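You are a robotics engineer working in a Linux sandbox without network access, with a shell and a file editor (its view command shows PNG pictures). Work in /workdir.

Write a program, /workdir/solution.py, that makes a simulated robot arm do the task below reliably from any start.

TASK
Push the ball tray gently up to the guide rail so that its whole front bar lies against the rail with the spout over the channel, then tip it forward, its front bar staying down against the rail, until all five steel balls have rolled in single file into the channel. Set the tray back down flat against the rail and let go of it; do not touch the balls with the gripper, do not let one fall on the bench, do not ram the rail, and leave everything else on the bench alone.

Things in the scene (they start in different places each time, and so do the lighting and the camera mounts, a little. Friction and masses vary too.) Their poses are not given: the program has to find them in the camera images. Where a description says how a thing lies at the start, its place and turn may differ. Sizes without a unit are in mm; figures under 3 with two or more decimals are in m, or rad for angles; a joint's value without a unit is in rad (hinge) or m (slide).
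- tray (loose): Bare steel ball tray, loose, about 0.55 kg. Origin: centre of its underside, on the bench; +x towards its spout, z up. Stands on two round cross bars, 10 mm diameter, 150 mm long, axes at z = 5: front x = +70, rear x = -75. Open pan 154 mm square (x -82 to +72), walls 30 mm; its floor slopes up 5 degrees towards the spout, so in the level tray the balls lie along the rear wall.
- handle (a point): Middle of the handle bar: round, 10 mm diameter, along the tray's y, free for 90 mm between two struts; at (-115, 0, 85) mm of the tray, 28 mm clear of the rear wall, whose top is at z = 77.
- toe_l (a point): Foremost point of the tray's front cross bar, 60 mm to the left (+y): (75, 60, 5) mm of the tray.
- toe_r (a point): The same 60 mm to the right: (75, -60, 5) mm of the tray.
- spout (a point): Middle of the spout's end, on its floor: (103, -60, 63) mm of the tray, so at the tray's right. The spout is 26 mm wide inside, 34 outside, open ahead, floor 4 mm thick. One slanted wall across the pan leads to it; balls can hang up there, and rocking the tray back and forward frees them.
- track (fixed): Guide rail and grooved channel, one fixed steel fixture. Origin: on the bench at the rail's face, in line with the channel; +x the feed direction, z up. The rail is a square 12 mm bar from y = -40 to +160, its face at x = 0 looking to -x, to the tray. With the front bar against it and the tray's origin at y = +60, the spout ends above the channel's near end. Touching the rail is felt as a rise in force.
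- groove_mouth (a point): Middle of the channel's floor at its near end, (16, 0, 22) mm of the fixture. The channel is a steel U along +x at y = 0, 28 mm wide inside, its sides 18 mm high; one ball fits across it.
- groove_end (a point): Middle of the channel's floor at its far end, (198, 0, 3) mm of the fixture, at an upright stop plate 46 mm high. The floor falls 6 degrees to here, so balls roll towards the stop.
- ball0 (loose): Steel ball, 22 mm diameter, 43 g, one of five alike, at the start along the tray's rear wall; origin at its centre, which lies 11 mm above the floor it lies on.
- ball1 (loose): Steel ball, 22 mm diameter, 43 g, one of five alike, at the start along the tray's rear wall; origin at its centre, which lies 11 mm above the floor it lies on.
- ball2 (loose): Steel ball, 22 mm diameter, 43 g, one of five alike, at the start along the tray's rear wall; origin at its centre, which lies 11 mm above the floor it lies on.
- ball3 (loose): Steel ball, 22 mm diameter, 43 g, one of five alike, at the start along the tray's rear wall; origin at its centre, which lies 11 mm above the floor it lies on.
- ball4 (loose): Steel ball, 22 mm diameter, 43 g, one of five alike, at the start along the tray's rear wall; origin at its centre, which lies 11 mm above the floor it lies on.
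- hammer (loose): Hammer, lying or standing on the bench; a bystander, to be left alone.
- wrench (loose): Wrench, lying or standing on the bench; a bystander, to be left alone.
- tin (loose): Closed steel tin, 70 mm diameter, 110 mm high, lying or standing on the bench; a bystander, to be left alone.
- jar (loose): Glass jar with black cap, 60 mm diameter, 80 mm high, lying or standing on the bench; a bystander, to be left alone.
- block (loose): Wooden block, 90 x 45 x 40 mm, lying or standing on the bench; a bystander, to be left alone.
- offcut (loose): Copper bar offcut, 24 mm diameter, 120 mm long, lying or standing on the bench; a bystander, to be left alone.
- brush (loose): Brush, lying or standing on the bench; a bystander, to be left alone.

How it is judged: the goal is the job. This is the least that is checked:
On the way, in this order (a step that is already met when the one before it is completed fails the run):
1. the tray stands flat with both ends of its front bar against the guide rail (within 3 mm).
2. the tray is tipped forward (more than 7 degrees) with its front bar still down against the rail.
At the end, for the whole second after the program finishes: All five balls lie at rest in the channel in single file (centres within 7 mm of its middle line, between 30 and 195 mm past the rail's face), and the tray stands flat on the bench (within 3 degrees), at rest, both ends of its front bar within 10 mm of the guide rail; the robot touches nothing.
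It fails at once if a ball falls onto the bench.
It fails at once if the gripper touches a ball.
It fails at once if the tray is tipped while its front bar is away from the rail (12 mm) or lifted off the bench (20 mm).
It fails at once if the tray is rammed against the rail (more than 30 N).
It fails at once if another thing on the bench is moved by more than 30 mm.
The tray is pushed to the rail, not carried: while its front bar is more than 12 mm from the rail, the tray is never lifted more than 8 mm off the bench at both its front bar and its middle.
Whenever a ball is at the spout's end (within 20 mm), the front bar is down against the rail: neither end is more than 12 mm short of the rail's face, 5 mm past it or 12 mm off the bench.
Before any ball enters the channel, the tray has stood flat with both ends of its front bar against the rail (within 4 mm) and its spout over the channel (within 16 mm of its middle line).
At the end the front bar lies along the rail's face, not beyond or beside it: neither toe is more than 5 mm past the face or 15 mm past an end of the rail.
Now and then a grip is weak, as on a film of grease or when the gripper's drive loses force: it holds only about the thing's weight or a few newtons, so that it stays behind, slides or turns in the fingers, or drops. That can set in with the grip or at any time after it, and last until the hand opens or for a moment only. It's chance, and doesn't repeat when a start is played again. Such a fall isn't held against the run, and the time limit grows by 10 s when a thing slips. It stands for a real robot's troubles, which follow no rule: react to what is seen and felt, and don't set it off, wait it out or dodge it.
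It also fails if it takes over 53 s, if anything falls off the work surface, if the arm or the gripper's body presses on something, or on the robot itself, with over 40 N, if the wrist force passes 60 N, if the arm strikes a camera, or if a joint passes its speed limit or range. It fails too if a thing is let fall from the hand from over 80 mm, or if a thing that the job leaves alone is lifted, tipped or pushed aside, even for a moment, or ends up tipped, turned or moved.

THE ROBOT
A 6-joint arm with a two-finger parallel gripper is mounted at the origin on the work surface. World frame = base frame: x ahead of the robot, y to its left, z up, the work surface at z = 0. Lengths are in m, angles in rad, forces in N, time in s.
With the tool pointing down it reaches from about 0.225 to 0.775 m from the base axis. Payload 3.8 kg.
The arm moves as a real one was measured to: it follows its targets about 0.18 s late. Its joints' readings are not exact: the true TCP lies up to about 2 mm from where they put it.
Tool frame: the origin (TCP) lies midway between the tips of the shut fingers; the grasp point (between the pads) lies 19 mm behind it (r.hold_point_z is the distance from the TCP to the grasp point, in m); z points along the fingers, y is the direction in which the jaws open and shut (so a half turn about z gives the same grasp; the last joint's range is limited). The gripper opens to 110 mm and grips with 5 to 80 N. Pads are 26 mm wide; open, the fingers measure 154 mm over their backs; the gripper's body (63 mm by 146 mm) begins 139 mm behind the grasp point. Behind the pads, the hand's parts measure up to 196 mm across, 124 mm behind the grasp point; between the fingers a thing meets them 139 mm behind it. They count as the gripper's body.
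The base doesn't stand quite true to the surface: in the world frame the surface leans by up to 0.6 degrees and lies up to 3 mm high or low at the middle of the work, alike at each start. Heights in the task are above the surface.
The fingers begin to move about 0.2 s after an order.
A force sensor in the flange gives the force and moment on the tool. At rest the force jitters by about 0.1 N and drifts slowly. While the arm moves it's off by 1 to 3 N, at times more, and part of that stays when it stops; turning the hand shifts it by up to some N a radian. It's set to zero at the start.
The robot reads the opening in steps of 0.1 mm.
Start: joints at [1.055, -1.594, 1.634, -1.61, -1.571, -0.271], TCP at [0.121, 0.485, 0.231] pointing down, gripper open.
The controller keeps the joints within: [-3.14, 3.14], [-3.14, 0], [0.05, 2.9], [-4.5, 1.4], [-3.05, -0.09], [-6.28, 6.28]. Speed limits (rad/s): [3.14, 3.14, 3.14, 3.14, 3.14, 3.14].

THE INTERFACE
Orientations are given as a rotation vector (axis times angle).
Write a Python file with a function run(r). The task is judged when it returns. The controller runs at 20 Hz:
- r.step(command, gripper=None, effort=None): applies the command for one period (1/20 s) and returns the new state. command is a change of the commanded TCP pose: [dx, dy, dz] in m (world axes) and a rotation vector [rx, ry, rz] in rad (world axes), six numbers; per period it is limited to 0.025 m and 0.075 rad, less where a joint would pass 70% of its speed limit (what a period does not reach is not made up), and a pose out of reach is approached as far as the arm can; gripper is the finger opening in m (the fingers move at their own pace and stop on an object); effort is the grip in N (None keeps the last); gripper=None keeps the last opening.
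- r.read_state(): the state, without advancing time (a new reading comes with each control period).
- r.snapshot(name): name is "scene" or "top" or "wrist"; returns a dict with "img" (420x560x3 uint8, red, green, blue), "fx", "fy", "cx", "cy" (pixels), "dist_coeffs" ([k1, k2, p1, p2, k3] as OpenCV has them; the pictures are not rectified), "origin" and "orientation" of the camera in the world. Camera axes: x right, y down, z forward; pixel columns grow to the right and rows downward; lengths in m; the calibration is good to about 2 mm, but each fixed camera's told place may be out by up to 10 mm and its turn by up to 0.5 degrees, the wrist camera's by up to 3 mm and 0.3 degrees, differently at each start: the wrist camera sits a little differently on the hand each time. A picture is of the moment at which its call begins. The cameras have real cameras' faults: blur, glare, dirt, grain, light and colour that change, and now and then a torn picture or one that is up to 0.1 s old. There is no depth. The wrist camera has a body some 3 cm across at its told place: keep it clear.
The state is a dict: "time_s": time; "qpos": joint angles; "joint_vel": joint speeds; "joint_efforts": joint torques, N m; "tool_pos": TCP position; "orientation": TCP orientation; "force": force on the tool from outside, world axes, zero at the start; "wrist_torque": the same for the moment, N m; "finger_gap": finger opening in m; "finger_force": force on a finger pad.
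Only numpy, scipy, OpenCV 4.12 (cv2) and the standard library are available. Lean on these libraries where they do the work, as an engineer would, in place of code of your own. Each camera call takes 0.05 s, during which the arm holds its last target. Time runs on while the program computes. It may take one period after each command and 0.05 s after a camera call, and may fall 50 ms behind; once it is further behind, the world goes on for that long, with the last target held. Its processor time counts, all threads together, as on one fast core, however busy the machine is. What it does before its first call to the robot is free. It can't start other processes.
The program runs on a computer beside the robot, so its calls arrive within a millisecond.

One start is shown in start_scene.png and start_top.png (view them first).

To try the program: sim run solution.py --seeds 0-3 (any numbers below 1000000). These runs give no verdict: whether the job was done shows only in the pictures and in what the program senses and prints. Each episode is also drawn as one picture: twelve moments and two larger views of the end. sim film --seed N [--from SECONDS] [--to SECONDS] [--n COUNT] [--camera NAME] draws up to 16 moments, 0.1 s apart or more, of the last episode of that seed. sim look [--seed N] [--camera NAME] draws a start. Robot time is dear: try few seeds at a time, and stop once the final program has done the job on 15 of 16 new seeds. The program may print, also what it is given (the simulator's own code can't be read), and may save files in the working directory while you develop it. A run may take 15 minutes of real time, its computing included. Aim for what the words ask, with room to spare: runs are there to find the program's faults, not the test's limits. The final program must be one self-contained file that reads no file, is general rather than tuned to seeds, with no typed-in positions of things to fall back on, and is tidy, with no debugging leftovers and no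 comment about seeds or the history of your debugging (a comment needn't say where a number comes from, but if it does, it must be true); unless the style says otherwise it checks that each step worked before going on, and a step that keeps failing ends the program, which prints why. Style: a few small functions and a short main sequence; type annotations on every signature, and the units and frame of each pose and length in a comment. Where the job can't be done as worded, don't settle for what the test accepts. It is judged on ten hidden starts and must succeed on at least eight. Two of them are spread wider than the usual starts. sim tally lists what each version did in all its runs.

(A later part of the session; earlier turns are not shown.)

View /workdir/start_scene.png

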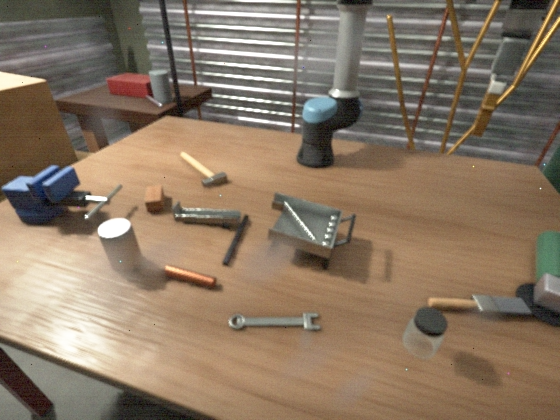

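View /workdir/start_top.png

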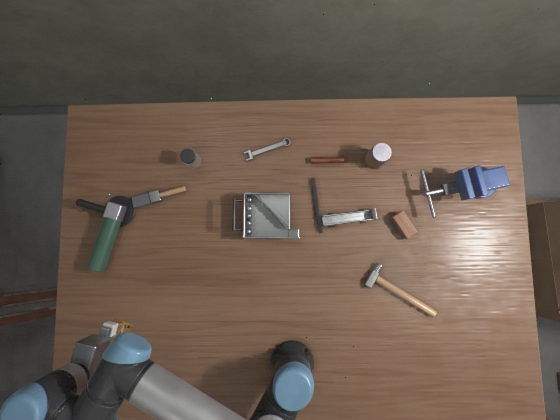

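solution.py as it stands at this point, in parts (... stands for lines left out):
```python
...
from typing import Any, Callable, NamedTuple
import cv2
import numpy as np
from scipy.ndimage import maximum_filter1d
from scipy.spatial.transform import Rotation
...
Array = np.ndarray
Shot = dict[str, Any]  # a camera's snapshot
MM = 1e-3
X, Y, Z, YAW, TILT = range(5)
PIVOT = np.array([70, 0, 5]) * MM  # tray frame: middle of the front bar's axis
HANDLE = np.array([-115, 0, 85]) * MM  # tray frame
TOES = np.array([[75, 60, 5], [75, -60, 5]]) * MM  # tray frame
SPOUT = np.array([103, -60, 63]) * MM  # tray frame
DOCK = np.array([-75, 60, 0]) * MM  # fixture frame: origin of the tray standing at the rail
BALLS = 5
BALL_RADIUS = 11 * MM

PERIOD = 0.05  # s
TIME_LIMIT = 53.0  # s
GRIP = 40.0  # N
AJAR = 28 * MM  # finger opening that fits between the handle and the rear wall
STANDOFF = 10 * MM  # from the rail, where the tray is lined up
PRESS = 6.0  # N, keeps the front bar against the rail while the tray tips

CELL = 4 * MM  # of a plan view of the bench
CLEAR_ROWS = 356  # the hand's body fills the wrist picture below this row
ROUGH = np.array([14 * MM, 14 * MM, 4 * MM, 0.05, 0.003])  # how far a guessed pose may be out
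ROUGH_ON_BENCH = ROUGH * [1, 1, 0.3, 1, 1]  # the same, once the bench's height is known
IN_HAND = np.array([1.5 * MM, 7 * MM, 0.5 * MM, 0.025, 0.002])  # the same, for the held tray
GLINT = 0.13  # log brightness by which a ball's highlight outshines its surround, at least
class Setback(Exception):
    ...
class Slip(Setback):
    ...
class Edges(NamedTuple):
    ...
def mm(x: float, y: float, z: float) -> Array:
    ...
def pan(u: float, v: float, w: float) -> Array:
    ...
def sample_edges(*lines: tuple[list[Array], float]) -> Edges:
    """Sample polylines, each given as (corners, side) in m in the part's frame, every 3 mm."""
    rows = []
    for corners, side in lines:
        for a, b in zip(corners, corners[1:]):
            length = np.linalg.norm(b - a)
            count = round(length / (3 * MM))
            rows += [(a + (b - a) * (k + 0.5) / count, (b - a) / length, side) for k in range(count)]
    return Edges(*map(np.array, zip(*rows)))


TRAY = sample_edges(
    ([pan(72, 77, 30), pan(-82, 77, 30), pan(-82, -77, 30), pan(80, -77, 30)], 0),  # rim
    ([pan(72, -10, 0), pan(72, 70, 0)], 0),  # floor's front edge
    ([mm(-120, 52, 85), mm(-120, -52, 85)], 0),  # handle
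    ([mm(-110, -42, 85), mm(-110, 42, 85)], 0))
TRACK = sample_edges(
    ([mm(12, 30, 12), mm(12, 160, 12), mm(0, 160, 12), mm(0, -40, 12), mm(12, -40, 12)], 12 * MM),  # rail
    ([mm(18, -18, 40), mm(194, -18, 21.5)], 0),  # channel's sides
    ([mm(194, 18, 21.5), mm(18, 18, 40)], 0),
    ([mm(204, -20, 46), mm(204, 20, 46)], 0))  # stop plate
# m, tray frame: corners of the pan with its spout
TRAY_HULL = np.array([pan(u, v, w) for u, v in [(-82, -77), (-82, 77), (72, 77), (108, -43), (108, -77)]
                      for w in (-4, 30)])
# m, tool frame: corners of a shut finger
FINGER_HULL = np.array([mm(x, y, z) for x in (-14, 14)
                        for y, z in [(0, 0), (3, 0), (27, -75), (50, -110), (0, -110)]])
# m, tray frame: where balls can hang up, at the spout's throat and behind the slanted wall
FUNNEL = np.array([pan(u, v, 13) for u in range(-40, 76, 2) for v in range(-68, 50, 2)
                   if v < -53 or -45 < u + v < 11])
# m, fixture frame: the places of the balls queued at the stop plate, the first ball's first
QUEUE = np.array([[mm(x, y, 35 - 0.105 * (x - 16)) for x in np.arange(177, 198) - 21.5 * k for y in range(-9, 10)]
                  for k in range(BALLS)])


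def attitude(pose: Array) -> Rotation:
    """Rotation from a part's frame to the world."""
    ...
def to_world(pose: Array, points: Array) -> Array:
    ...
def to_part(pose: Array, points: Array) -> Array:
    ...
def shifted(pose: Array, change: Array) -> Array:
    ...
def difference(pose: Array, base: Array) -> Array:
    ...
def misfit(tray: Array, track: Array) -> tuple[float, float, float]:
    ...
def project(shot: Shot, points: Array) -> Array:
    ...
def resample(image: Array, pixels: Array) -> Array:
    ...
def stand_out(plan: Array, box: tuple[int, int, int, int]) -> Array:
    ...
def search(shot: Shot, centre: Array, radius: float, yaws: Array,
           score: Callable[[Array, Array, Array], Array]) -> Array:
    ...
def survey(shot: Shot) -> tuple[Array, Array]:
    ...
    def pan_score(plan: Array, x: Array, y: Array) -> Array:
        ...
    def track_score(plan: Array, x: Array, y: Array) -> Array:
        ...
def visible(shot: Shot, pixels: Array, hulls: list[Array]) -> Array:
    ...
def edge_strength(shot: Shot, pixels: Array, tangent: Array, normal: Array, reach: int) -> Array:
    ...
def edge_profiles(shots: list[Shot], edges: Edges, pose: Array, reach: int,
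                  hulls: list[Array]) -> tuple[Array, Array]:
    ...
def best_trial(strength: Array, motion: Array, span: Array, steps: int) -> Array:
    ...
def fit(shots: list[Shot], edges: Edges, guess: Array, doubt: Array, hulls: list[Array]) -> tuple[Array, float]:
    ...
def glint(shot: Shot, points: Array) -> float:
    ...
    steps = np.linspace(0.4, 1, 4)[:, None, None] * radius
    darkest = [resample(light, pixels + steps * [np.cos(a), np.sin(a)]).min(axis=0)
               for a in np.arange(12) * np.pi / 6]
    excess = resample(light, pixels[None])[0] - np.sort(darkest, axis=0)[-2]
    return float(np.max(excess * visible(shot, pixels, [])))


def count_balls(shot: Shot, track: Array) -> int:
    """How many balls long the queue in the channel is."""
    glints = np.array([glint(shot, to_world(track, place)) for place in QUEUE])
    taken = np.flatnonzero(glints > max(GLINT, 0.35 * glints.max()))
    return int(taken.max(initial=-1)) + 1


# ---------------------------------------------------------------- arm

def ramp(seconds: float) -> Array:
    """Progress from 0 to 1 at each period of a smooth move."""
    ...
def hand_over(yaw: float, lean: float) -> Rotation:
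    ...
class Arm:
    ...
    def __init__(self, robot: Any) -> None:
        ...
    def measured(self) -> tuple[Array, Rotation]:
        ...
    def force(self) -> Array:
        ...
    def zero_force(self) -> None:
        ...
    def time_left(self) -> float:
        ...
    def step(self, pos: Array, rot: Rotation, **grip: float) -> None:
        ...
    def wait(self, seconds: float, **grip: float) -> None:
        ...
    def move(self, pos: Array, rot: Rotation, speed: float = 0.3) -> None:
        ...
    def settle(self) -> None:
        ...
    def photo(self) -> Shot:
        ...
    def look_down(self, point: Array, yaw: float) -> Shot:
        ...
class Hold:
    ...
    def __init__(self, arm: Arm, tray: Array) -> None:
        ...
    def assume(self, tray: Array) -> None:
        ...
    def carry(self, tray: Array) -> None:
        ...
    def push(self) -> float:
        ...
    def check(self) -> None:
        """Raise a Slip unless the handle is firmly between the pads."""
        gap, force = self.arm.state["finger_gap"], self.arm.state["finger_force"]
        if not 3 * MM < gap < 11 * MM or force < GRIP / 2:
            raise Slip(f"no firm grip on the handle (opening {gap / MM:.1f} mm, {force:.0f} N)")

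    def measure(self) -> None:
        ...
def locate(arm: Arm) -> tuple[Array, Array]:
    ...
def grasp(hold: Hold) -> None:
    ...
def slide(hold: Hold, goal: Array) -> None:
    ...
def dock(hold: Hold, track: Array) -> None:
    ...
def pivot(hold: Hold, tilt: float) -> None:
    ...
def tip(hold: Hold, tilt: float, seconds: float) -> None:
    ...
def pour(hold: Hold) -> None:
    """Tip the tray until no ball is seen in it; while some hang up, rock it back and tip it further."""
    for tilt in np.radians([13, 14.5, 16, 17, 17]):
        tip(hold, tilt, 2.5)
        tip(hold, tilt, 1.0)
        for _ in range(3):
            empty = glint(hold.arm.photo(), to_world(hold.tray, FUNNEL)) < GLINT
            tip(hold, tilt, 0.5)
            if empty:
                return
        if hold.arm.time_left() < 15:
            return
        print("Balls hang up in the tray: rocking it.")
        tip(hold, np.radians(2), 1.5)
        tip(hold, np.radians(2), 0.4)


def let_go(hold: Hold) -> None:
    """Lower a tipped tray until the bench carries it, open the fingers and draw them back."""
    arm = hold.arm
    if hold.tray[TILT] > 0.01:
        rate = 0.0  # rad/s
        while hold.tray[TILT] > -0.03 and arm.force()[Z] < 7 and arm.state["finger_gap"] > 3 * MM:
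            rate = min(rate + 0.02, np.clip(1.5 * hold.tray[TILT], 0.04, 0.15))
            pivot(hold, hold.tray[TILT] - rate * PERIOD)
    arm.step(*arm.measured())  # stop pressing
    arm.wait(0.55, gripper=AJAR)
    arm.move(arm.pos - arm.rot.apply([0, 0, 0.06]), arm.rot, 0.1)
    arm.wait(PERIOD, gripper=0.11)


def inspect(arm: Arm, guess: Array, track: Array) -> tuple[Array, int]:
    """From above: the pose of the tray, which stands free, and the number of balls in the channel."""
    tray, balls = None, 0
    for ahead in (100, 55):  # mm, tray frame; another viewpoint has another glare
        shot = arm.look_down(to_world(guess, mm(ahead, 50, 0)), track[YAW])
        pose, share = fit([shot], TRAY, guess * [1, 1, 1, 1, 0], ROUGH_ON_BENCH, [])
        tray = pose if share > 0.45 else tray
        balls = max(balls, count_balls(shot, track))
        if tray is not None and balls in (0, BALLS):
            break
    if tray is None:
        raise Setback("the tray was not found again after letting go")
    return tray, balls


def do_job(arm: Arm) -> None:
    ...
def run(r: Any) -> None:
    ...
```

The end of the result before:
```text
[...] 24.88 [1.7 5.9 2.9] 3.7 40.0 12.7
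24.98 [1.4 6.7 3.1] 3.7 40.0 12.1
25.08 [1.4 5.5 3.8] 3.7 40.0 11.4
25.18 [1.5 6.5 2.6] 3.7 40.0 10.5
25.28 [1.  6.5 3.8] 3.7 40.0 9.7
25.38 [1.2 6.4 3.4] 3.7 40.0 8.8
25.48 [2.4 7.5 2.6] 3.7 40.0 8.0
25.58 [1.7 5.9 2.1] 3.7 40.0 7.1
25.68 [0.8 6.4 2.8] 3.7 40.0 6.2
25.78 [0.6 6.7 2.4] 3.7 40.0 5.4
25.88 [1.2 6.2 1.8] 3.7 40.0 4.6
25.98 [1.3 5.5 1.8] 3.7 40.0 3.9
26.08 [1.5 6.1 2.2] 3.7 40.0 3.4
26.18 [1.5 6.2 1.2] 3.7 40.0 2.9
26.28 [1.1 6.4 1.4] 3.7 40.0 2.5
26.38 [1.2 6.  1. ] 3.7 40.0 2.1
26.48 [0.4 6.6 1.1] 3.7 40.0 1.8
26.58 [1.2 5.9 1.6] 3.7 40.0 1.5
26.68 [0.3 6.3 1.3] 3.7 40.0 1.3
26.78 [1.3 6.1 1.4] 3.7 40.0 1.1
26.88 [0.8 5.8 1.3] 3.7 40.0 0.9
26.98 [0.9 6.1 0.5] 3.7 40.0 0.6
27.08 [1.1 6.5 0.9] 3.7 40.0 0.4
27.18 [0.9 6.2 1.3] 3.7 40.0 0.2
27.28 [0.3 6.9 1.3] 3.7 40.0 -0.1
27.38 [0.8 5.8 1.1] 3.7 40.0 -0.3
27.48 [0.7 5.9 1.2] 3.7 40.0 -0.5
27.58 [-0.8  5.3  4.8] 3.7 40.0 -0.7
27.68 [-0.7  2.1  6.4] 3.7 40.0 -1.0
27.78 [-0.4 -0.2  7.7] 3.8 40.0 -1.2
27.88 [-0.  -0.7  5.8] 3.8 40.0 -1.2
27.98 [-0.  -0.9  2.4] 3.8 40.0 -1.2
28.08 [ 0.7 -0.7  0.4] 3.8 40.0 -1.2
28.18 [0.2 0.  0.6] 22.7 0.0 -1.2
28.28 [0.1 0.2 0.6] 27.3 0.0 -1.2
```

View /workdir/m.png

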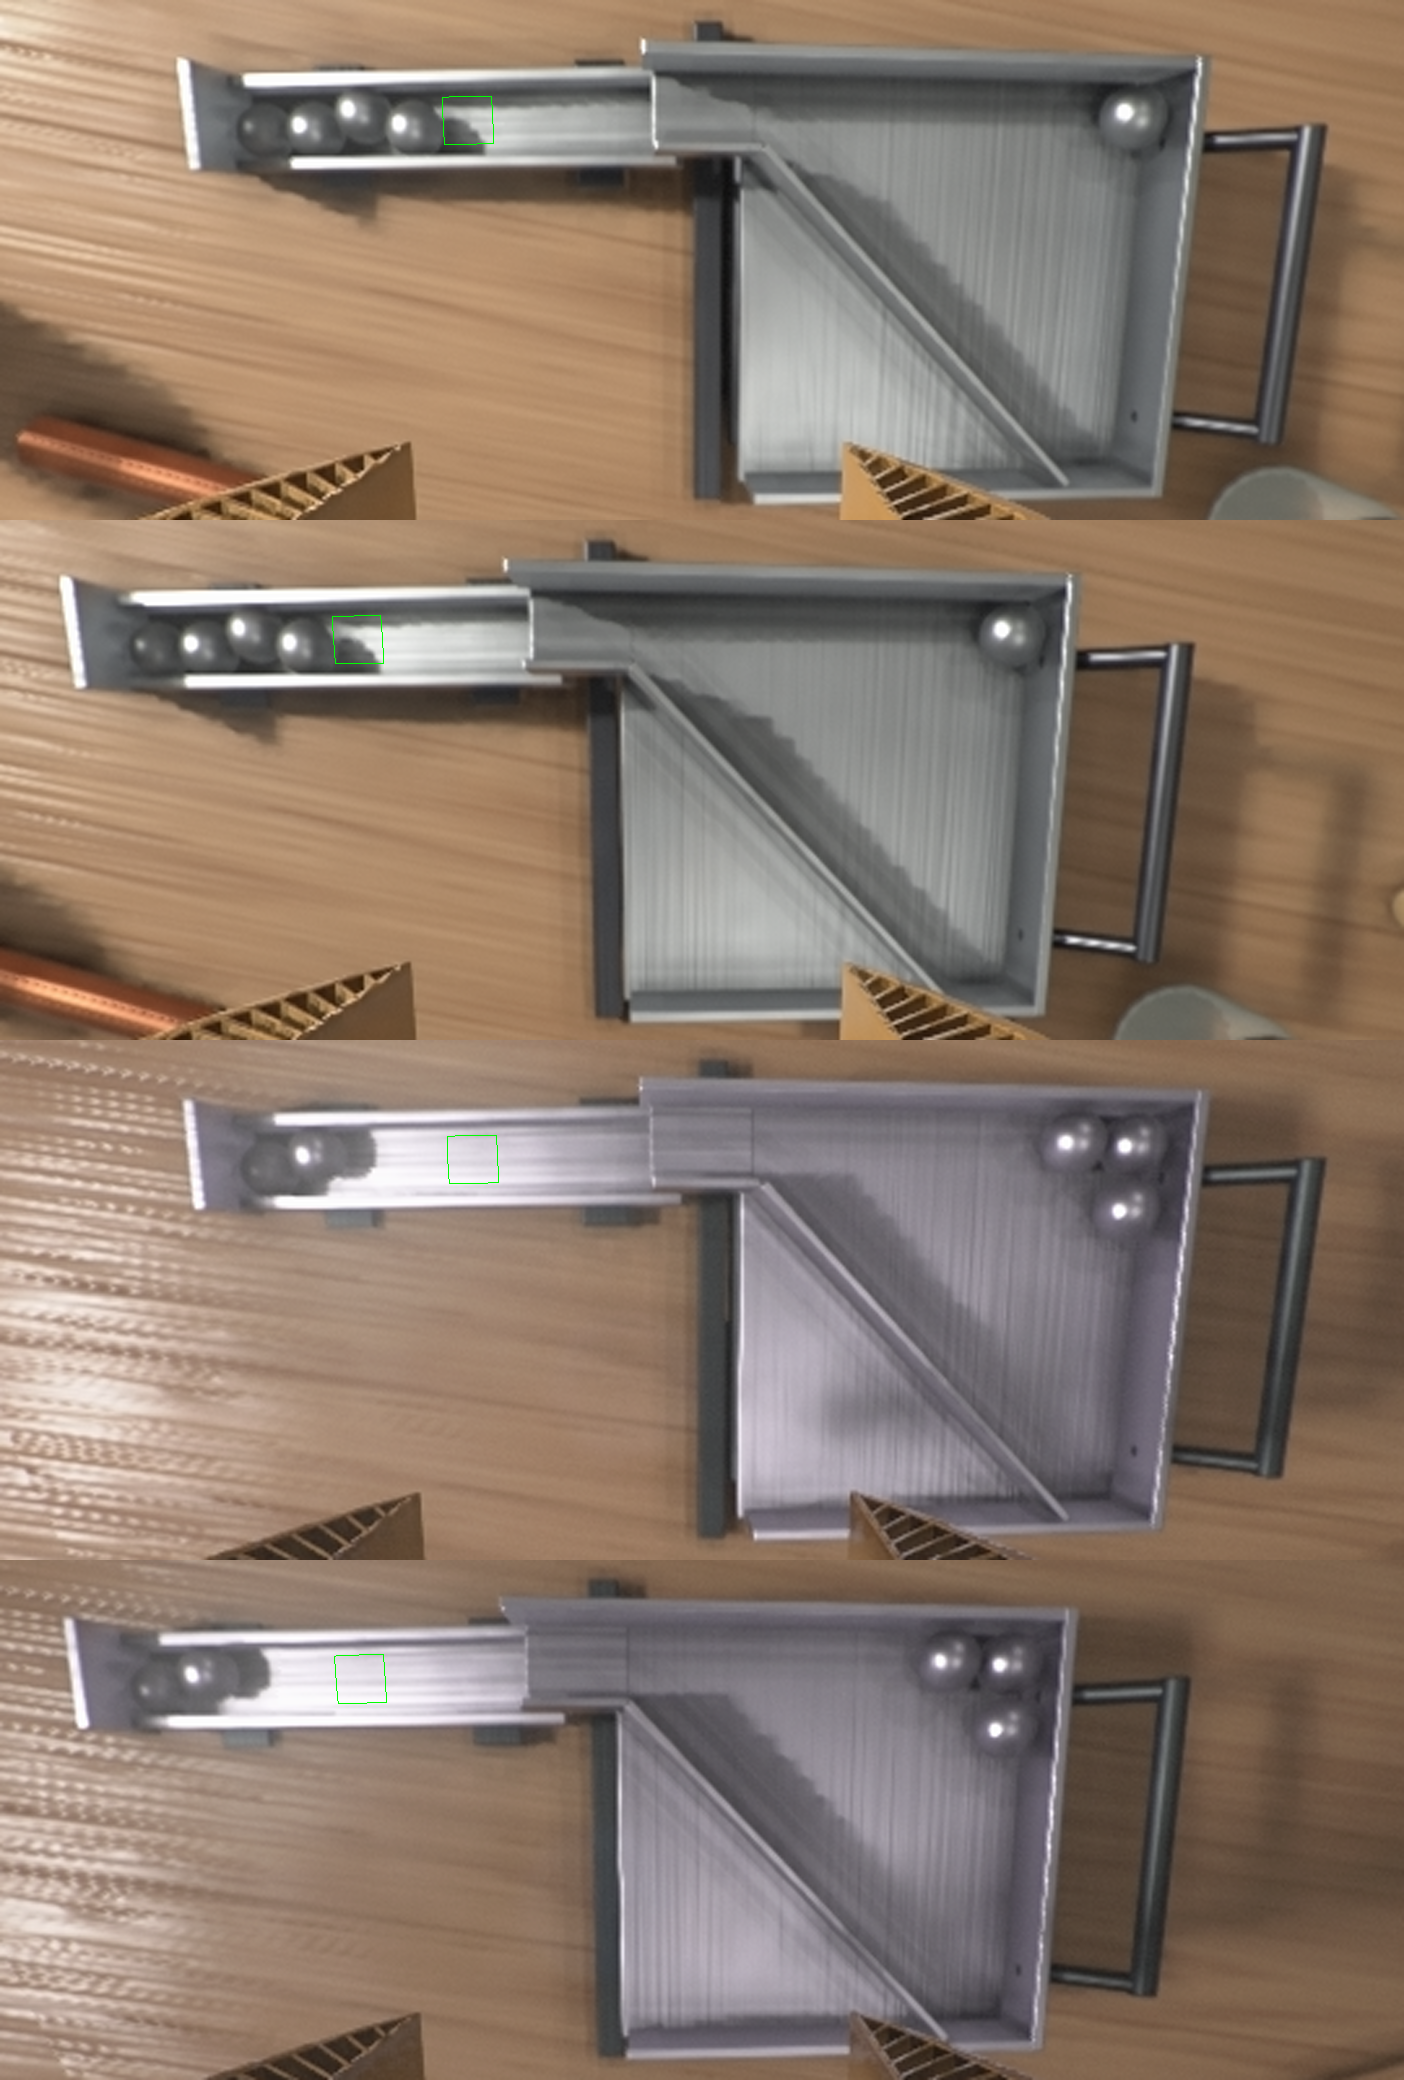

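```bash
cd /workdir; python3 - <<'E'
s=open('solution.py').read()
s=s.replace('''def count_balls(shot: Shot, track: Array) -> int:
    """How many balls long the queue in the channel is."""
    glints = np.array([glint(shot, to_world(track, place)) for place in QUEUE])
    taken = np.flatnonzero(glints > max(GLINT, 0.35 * glints.max()))
    return int(taken.max(initial=-1)) + 1
''','''def count_balls(shot: Shot, tray: Array, track: Array) -> int:
    """How many balls long the queue in the channel is; short of full while one is seen in the flat tray."""
    glints = np.array([glint(shot, to_world(track, place)) for place in QUEUE])
    bright = max(GLINT, 0.35 * glints.max())
    queued = int(np.flatnonzero(glints > bright).max(initial=-1)) + 1
    return min(queued, BALLS - 1) if glint(shot, to_world(tray, REAR)) > bright else queued
''')
s=s.replace('''# m, fixture frame: the places''','''# m, tray frame: where balls come to rest in the flat tray
REAR = np.array([pan(u, v, 15) for u in np.arange(-68, -50, 1.5) for v in np.arange(-66, 60, 1.5)])
# m, fixture frame: the places''')
s=s.replace("count_balls(shot, track))","count_balls(shot, pose, track))")
s=s.replace("if not 3 * MM < gap < 11 * MM","if not SHUT < gap < 11 * MM").replace('arm.state["finger_gap"] > 3 * MM','arm.state["finger_gap"] > SHUT')
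s=s.replace("STANDOFF = 10","SHUT = 1.5 * MM  # finger opening below which nothing is held; the soft pads sink into the handle\nSTANDOFF = 10")
open('solution.py','w').write(s)
E
python3 - <<'E'
exec(open('/workdir/solution.py').read())
import pickle,glob
for f in sorted(glob.glob('/workdir/d/r_*.pkl')):
    o=pickle.load(open(f,'rb')); out=[]
    for ft in o['fits']:
        c=o['shots'][ft[0][0]]
        if c['stage']=='inspect': out.append((round(glint(c,to_world(ft[5],REAR)),2),count_balls(c,ft[5],o['track']),round(ft[6],2)))
    print(f[-12:],'start',round(glint(o['shots'][1],to_world(o['tray'],REAR)),2),out)
o=pickle.load(open('/workdir/d/x1.pkl','rb')); d=shifted(o['track'],np.r_[DOCK,0,0]); print(glint(o['shots'][1],to_world(o['tray'],REAR)),glint(o['shots'][-1],to_world(d,REAR)))
E
(sed 's/tip(hold, tilt, 2.5)/tip(hold, tilt, 2.5 if tilt>0.24 else 0.6)/' solution.py; cat hook.py) > dev.py; sim run dev.py --seeds 220-222
```

```text
0593e492.pkl start 0.78 [(0.03, 5, 0.91)]
0cc2ce02.pkl start 0.71 [(0.01, 5, 0.94)]
2f4f7c1c.pkl start 0.7 [(0.01, 5, 1.0)]
3b43578e.pkl start 0.71 [(0.77, 2, 0.94), (0.85, 2, 1.0), (0.05, 5, 0.99)]
4d36392c.pkl start 0.79 [(0.0, 5, 0.84)]
59dffbef.pkl start 0.65 [(0.0, 5, 1.0)]
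8741a397.pkl start 0.88 [(0.01, 5, 0.97)]
8d538838.pkl start 0.76 [(0.8, 4, 0.94), (0.87, 4, 0.85), (0.02, 5, 0.94)]
8f0bebae.pkl start 0.67 [(0.04, 5, 0.85)]
95dfc74a.pkl start 0.79 [(0.9, 0, 0.99), (0.04, 5, 0.93)]
b2f61377.pkl start 0.85 [(0.05, 5, 0.93)]
c904d8d4.pkl start 0.77 [(0.04, 5, 0.94)]
d519c502.pkl start 0.78 [(0.02, 5, 0.78)]
dea6c413.pkl start 0.67 [(0.1, 5, 0.92)]
ed32507e.pkl start 0.77 [(0.04, 5, 0.89)]
ff82b850.pkl start 0.54 [(0.01, 5, 0.99)]
0.37211132049560547 0.004925251007080078
seed 220: ran (23.06 s, 0.46 s of it while the program computed)
  peaks (forces smoothed over 0.04 s; joint_speed as a share of its limit): {'wrist_N': 14.5, 'joint_speed': 0.69}
  printed:
    locate 0.0-5.0 track [ 473.6 -118.7   -3.5] -78 rel [-157.2   77.8    1.3   11.     0. ]
    grasp 5.0-8.4
    dock 8.4-13.5 misfit [-2.3  0.4  0.3] F [-3.5 13.7  1.5]
    pour 13.5-16.2 misfit [-1.9  0.4  0.3] F [-0.7  5.7  1.4]
    let_go 16.2-20.4 tilt -0.9
    inspect 20.4-21.7 misfit [-0.3  0.2  2.1] (5,)
    Done: five balls lie in the channel and the tray stands at the rail.
    glints p0.41 p0.0 i0.15 i0.44 i0.38 i0.45 i0.49 i0.04
    saved 9974fa0f
seed 221: ran (23.02 s, 0.28 s of it while the program computed)
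  peaks (forces smoothed over 0.04 s; joint_speed as a share of its limit): {'wrist_N': 14.35, 'joint_speed': 0.69}
  printed:
    locate 0.0-4.8 track [ 435.1 -105.6    2.9] -97 rel [-175.9   51.6   -3.5    8.6   -0. ]
    grasp 4.8-8.2
    dock 8.2-13.4 misfit [-0.1  0.3  0.3] F [ 0.1 11.5  0.5]
    pour 13.4-16.2 misfit [0.1 0.3 0.4] F [0.4 5.3 1.5]
    let_go 16.2-20.3 tilt -0.9
    inspect 20.3-21.7 misfit [0.6 0.4 2.1] (5,)
    Done: five balls lie in the channel and the tray stands at the rail.
    glints p0.95 p0.05 i0.94 i0.85 i0.9 i0.87 i0.85 i0.01
    saved 38d6d601
seed 222: ran (22.91 s, 0.31 s of it while the program computed)
  peaks (forces smoothed over 0.04 s; joint_speed as a share of its limit): {'wrist_N': 13.23, 'joint_speed': 0.64}
  printed:
    locate 0.0-4.7 track [562.4 -45.3  -1. ] -85 rel [-133.8   25.1    1.1  -10.7    0. ]
    grasp 4.7-8.1
    dock 8.1-13.4 misfit [-0.4  0.3  0.9] F [ 2.2 10.1  0.9]
    pour 13.4-16.2 misfit [-0.4  0.3  1. ] F [0.  5.7 2.1]
    let_go 16.2-20.3 tilt -0.7
    inspect 20.3-21.6 misfit [-0.3  0.5  1.3] (5,)
    Done: five balls lie in the channel and the tray stands at the rail.
    glints p0.84 p0.01 i0.27 i0.92 i0.75 i0.79 i0.76 i0.02
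    saved da64bd53
seed 220 drawn, picture: /workdir/pics/film_22_220.png
seed 221 drawn, picture: /workdir/pics/film_22_221.png
seed 222 drawn, picture: /workdir/pics/film_22_222.png
3 run
```

```bash
cd /workdir; sim run solution.py --seeds 300-307 | tee run3.txt | grep -v drawn
```

```text
seed 300: ran (24.02 s, 0.77 s of it while the program computed)
  peaks (forces smoothed over 0.04 s; joint_speed as a share of its limit): {'wrist_N': 13.03, 'joint_speed': 0.66}
  printed:
    Done: five balls lie in the channel and the tray stands at the rail.
seed 301: ran (24.57 s, 0.12 s of it while the program computed)
  peaks (forces smoothed over 0.04 s; joint_speed as a share of its limit): {'wrist_N': 12.08, 'joint_speed': 0.66}
  printed:
    Done: five balls lie in the channel and the tray stands at the rail.
seed 302: ran (25.85 s, 0.7 s of it while the program computed)
  peaks (forces smoothed over 0.04 s; joint_speed as a share of its limit): {'wrist_N': 12.36, 'joint_speed': 0.65}
  printed:
    Done: five balls lie in the channel and the tray stands at the rail.
seed 303: ran (25.32 s, 1.32 s of it while the program computed)
  peaks (forces smoothed over 0.04 s; joint_speed as a share of its limit): {'wrist_N': 12.97, 'joint_speed': 0.62}
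  printed:
    Done: five balls lie in the channel and the tray stands at the rail.
seed 304: ran (24.8 s, 0.45 s of it while the program computed)
  peaks (forces smoothed over 0.04 s; joint_speed as a share of its limit): {'wrist_N': 12.4, 'joint_speed': 0.6}
  printed:
    Done: five balls lie in the channel and the tray stands at the rail.
seed 305: ran (25.12 s, 1.27 s of it while the program computed)
  peaks (forces smoothed over 0.04 s; joint_speed as a share of its limit): {'wrist_N': 13.25, 'joint_speed': 0.61}
  printed:
    Done: five balls lie in the channel and the tray stands at the rail.
seed 306: ran (27.02 s, 3.17 s of it while the program computed)
  peaks (forces smoothed over 0.04 s; joint_speed as a share of its limit): {'wrist_N': 14.22, 'joint_speed': 0.69}
  printed:
    Done: five balls lie in the channel and the tray stands at the rail.
seed 307: ran (25.51 s, 2.46 s of it while the program computed)
  peaks (forces smoothed over 0.04 s; joint_speed as a share of its limit): {'wrist_N': 14.98, 'joint_speed': 0.69}
  printed:
    Done: five balls lie in the channel and the tray stands at the rail.
8 run
```

```bash
cd /workdir; sim run solution.py --seeds 308-315 | tee run4.txt | grep -v drawn; python3 - <<'E'
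import cv2,numpy as np,re
F=re.findall(r'picture: (\S+)',open('run3.txt').read()+open('run4.txt').read())
I=[]
for f in F:
    im=cv2.imread(f); a=im[675+30:675+270,40:600].copy(); cv2.putText(a,f[-7:-4],(5,230),0,.7,(0,255,0),2); I.append(cv2.resize(a,None,fx=.8,fy=.8))
cv2.imwrite('m.png',np.vstack([np.hstack(I[i:i+4]) for i in range(0,16,4)]))
I=[]
for f in F:
    im=cv2.imread(f); a=im[60:225,0:300]; b=im[510:675,900:1200]; I.append(np.hstack([a,cv2.absdiff(a,b)*2]))
cv2.imwrite('m2.png',np.vstack([np.hstack((I+[I[0]*0]*2)[i:i+3]) for i in range(0,18,3)]))
E
```

View /workdir/m.png

View /workdir/m2.png

```text
seed 308: ran (24.49 s, 0.49 s of it while the program computed)
  peaks (forces smoothed over 0.04 s; joint_speed as a share of its limit): {'wrist_N': 12.65, 'joint_speed': 0.67}
  printed:
    Done: five balls lie in the channel and the tray stands at the rail.
seed 309: ran (23.43 s, 0.38 s of it while the program computed)
  peaks (forces smoothed over 0.04 s; joint_speed as a share of its limit): {'wrist_N': 12.77, 'joint_speed': 0.66}
  printed:
    Done: five balls lie in the channel and the tray stands at the rail.
seed 310: ran (24.8 s, 0.55 s of it while the program computed)
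  peaks (forces smoothed over 0.04 s; joint_speed as a share of its limit): {'wrist_N': 10.39, 'joint_speed': 0.61}
  printed:
    Done: five balls lie in the channel and the tray stands at the rail.
seed 311: ran (24.1 s, 0.7 s of it while the program computed)
  peaks (forces smoothed over 0.04 s; joint_speed as a share of its limit): {'wrist_N': 12.47, 'joint_speed': 0.61}
  printed:
    Done: five balls lie in the channel and the tray stands at the rail.
seed 312: ran (23.64 s, 0.14 s of it while the program computed)
  peaks (forces smoothed over 0.04 s; joint_speed as a share of its limit): {'wrist_N': 13.26, 'joint_speed': 0.67}
  printed:
    Done: five balls lie in the channel and the tray stands at the rail.
seed 313: ran (23.18 s, 0.13 s of it while the program computed)
  peaks (forces smoothed over 0.04 s; joint_speed as a share of its limit): {'wrist_N': 14.07, 'joint_speed': 0.65}
  printed:
    Done: five balls lie in the channel and the tray stands at the rail.
seed 314: ran (24.22 s, 0.42 s of it while the program computed)
  peaks (forces smoothed over 0.04 s; joint_speed as a share of its limit): {'wrist_N': 13.71, 'joint_speed': 0.64}
  printed:
    Done: five balls lie in the channel and the tray stands at the rail.
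seed 315: ran (25.09 s, 0.54 s of it while the program computed)
  peaks (forces smoothed over 0.04 s; joint_speed as a share of its limit): {'wrist_N': 13.04, 'joint_speed': 0.68}
  printed:
    Done: five balls lie in the channel and the tray stands at the rail.
8 run
```

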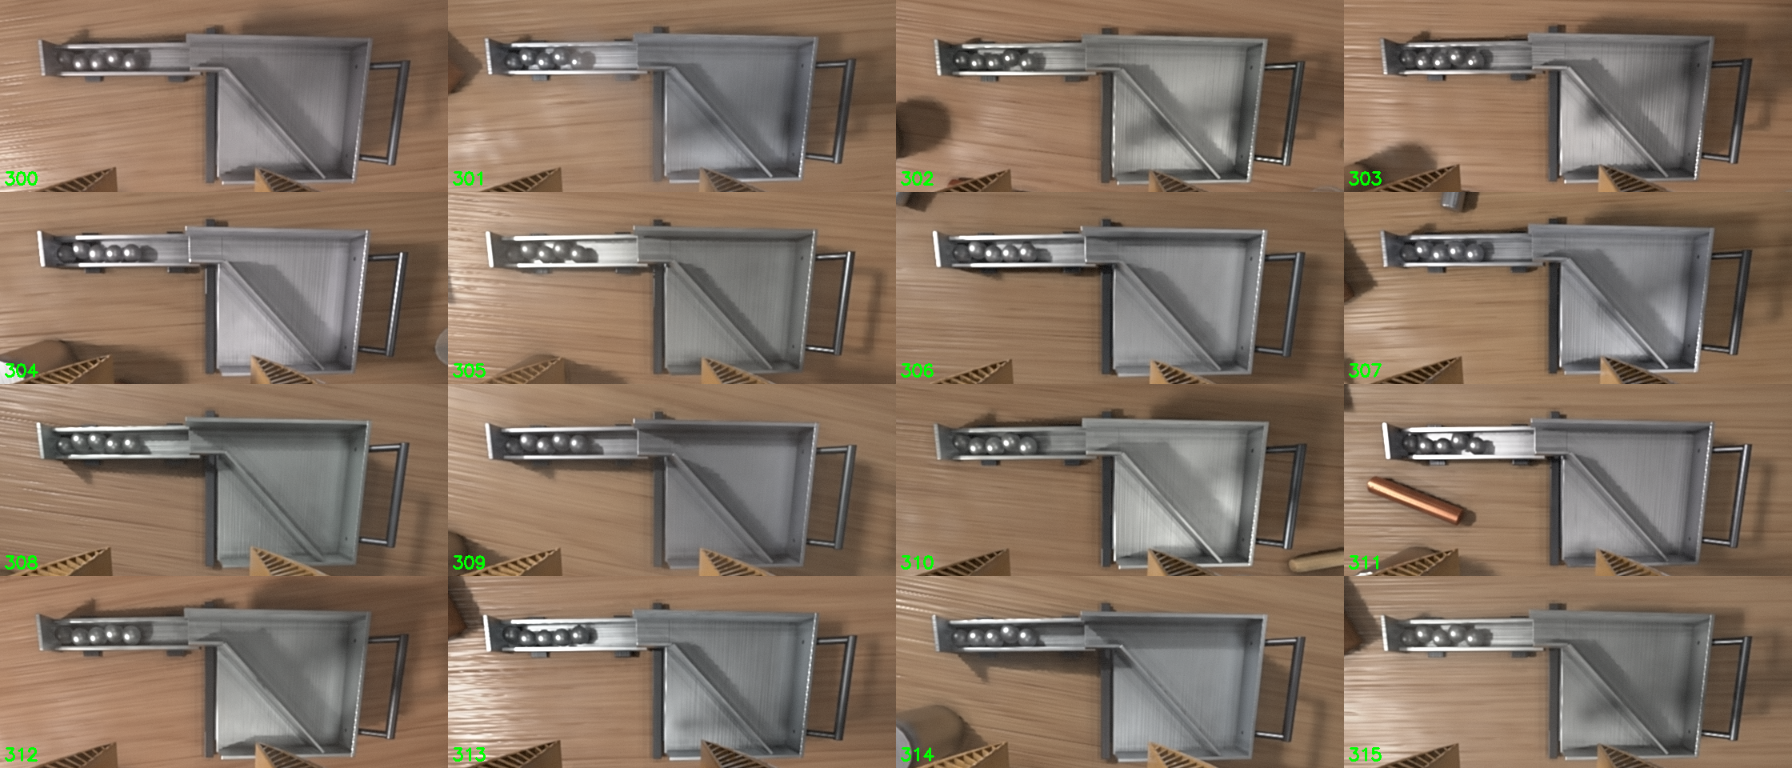

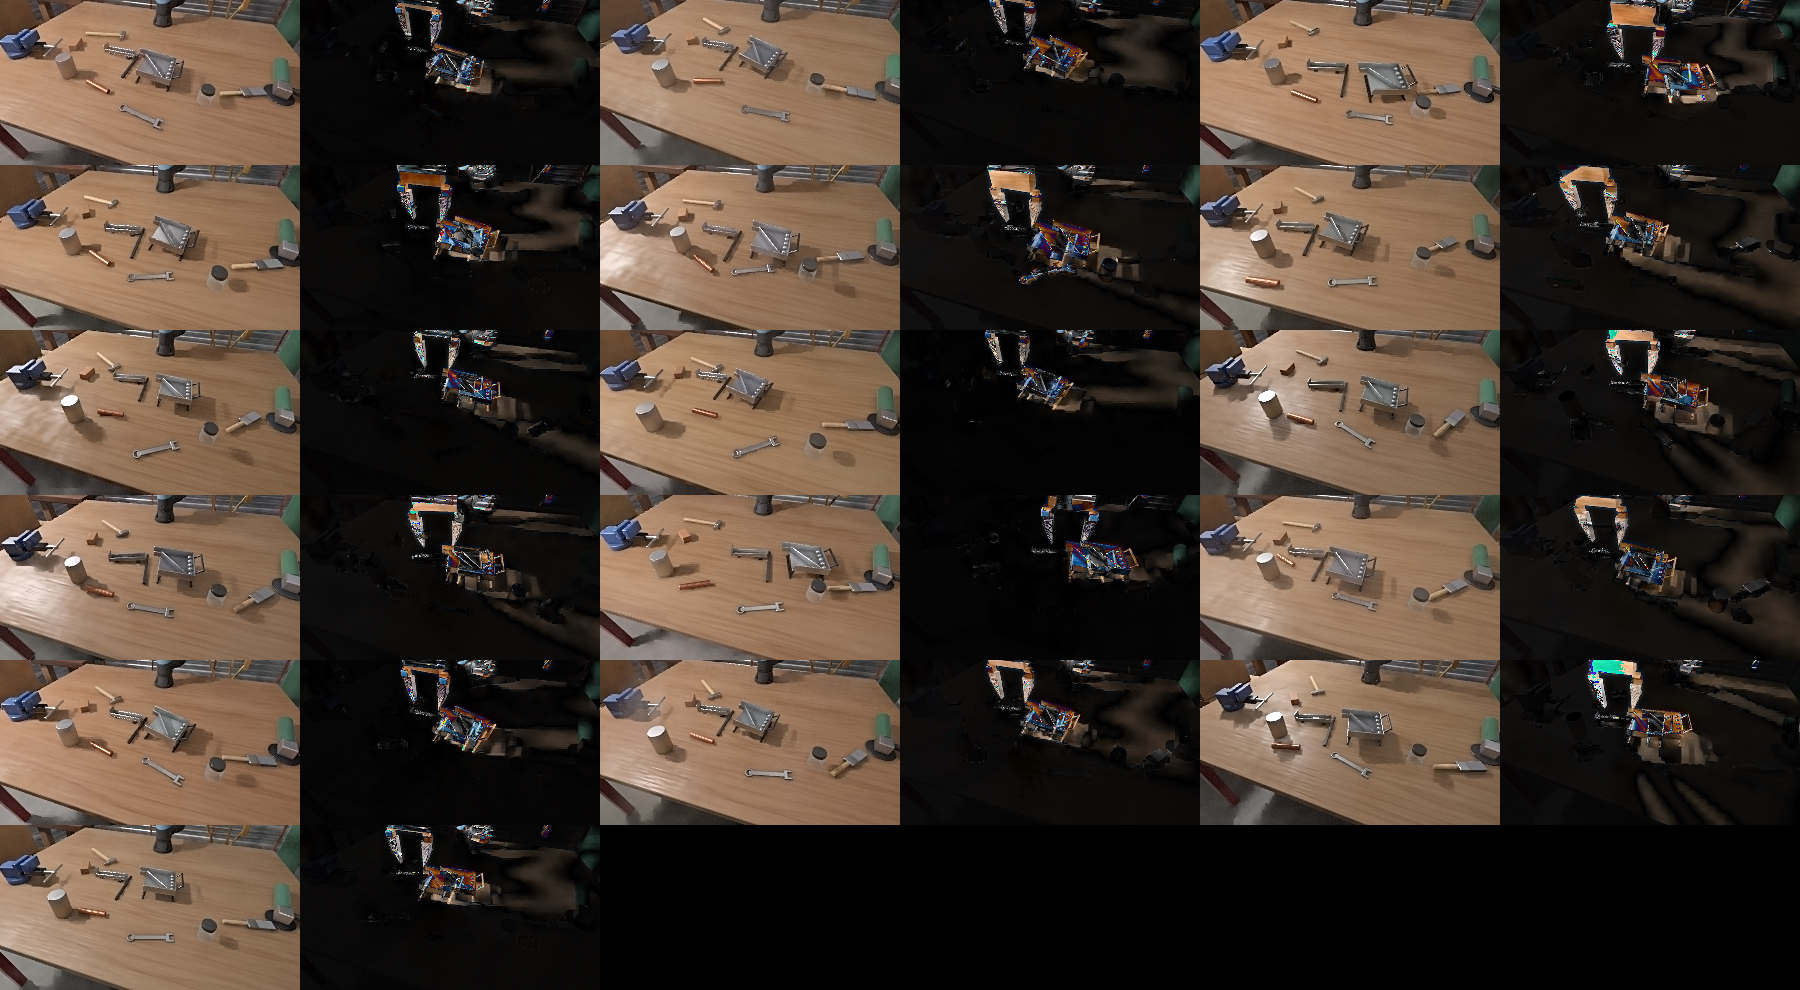

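```bash
cd /workdir; sim film --seed 304 --from 0 --to 14 --n 8 --camera top; sim film --seed 304 --from 7.5 --to 13.5 --n 8 --camera scene; ls -t pics | head -3; cp pics/$(ls -t pics | sed -n 2p) m.png; cp pics/$(ls -t pics | sed -n 1p) m2.png
```

View /workdir/m.png

View /workdir/m2.png

```text
picture: /workdir/pics/part_0_304.png
picture: /workdir/pics/part_1_304.png
part_1_304.png
part_0_304.png
film_38_315.png
```

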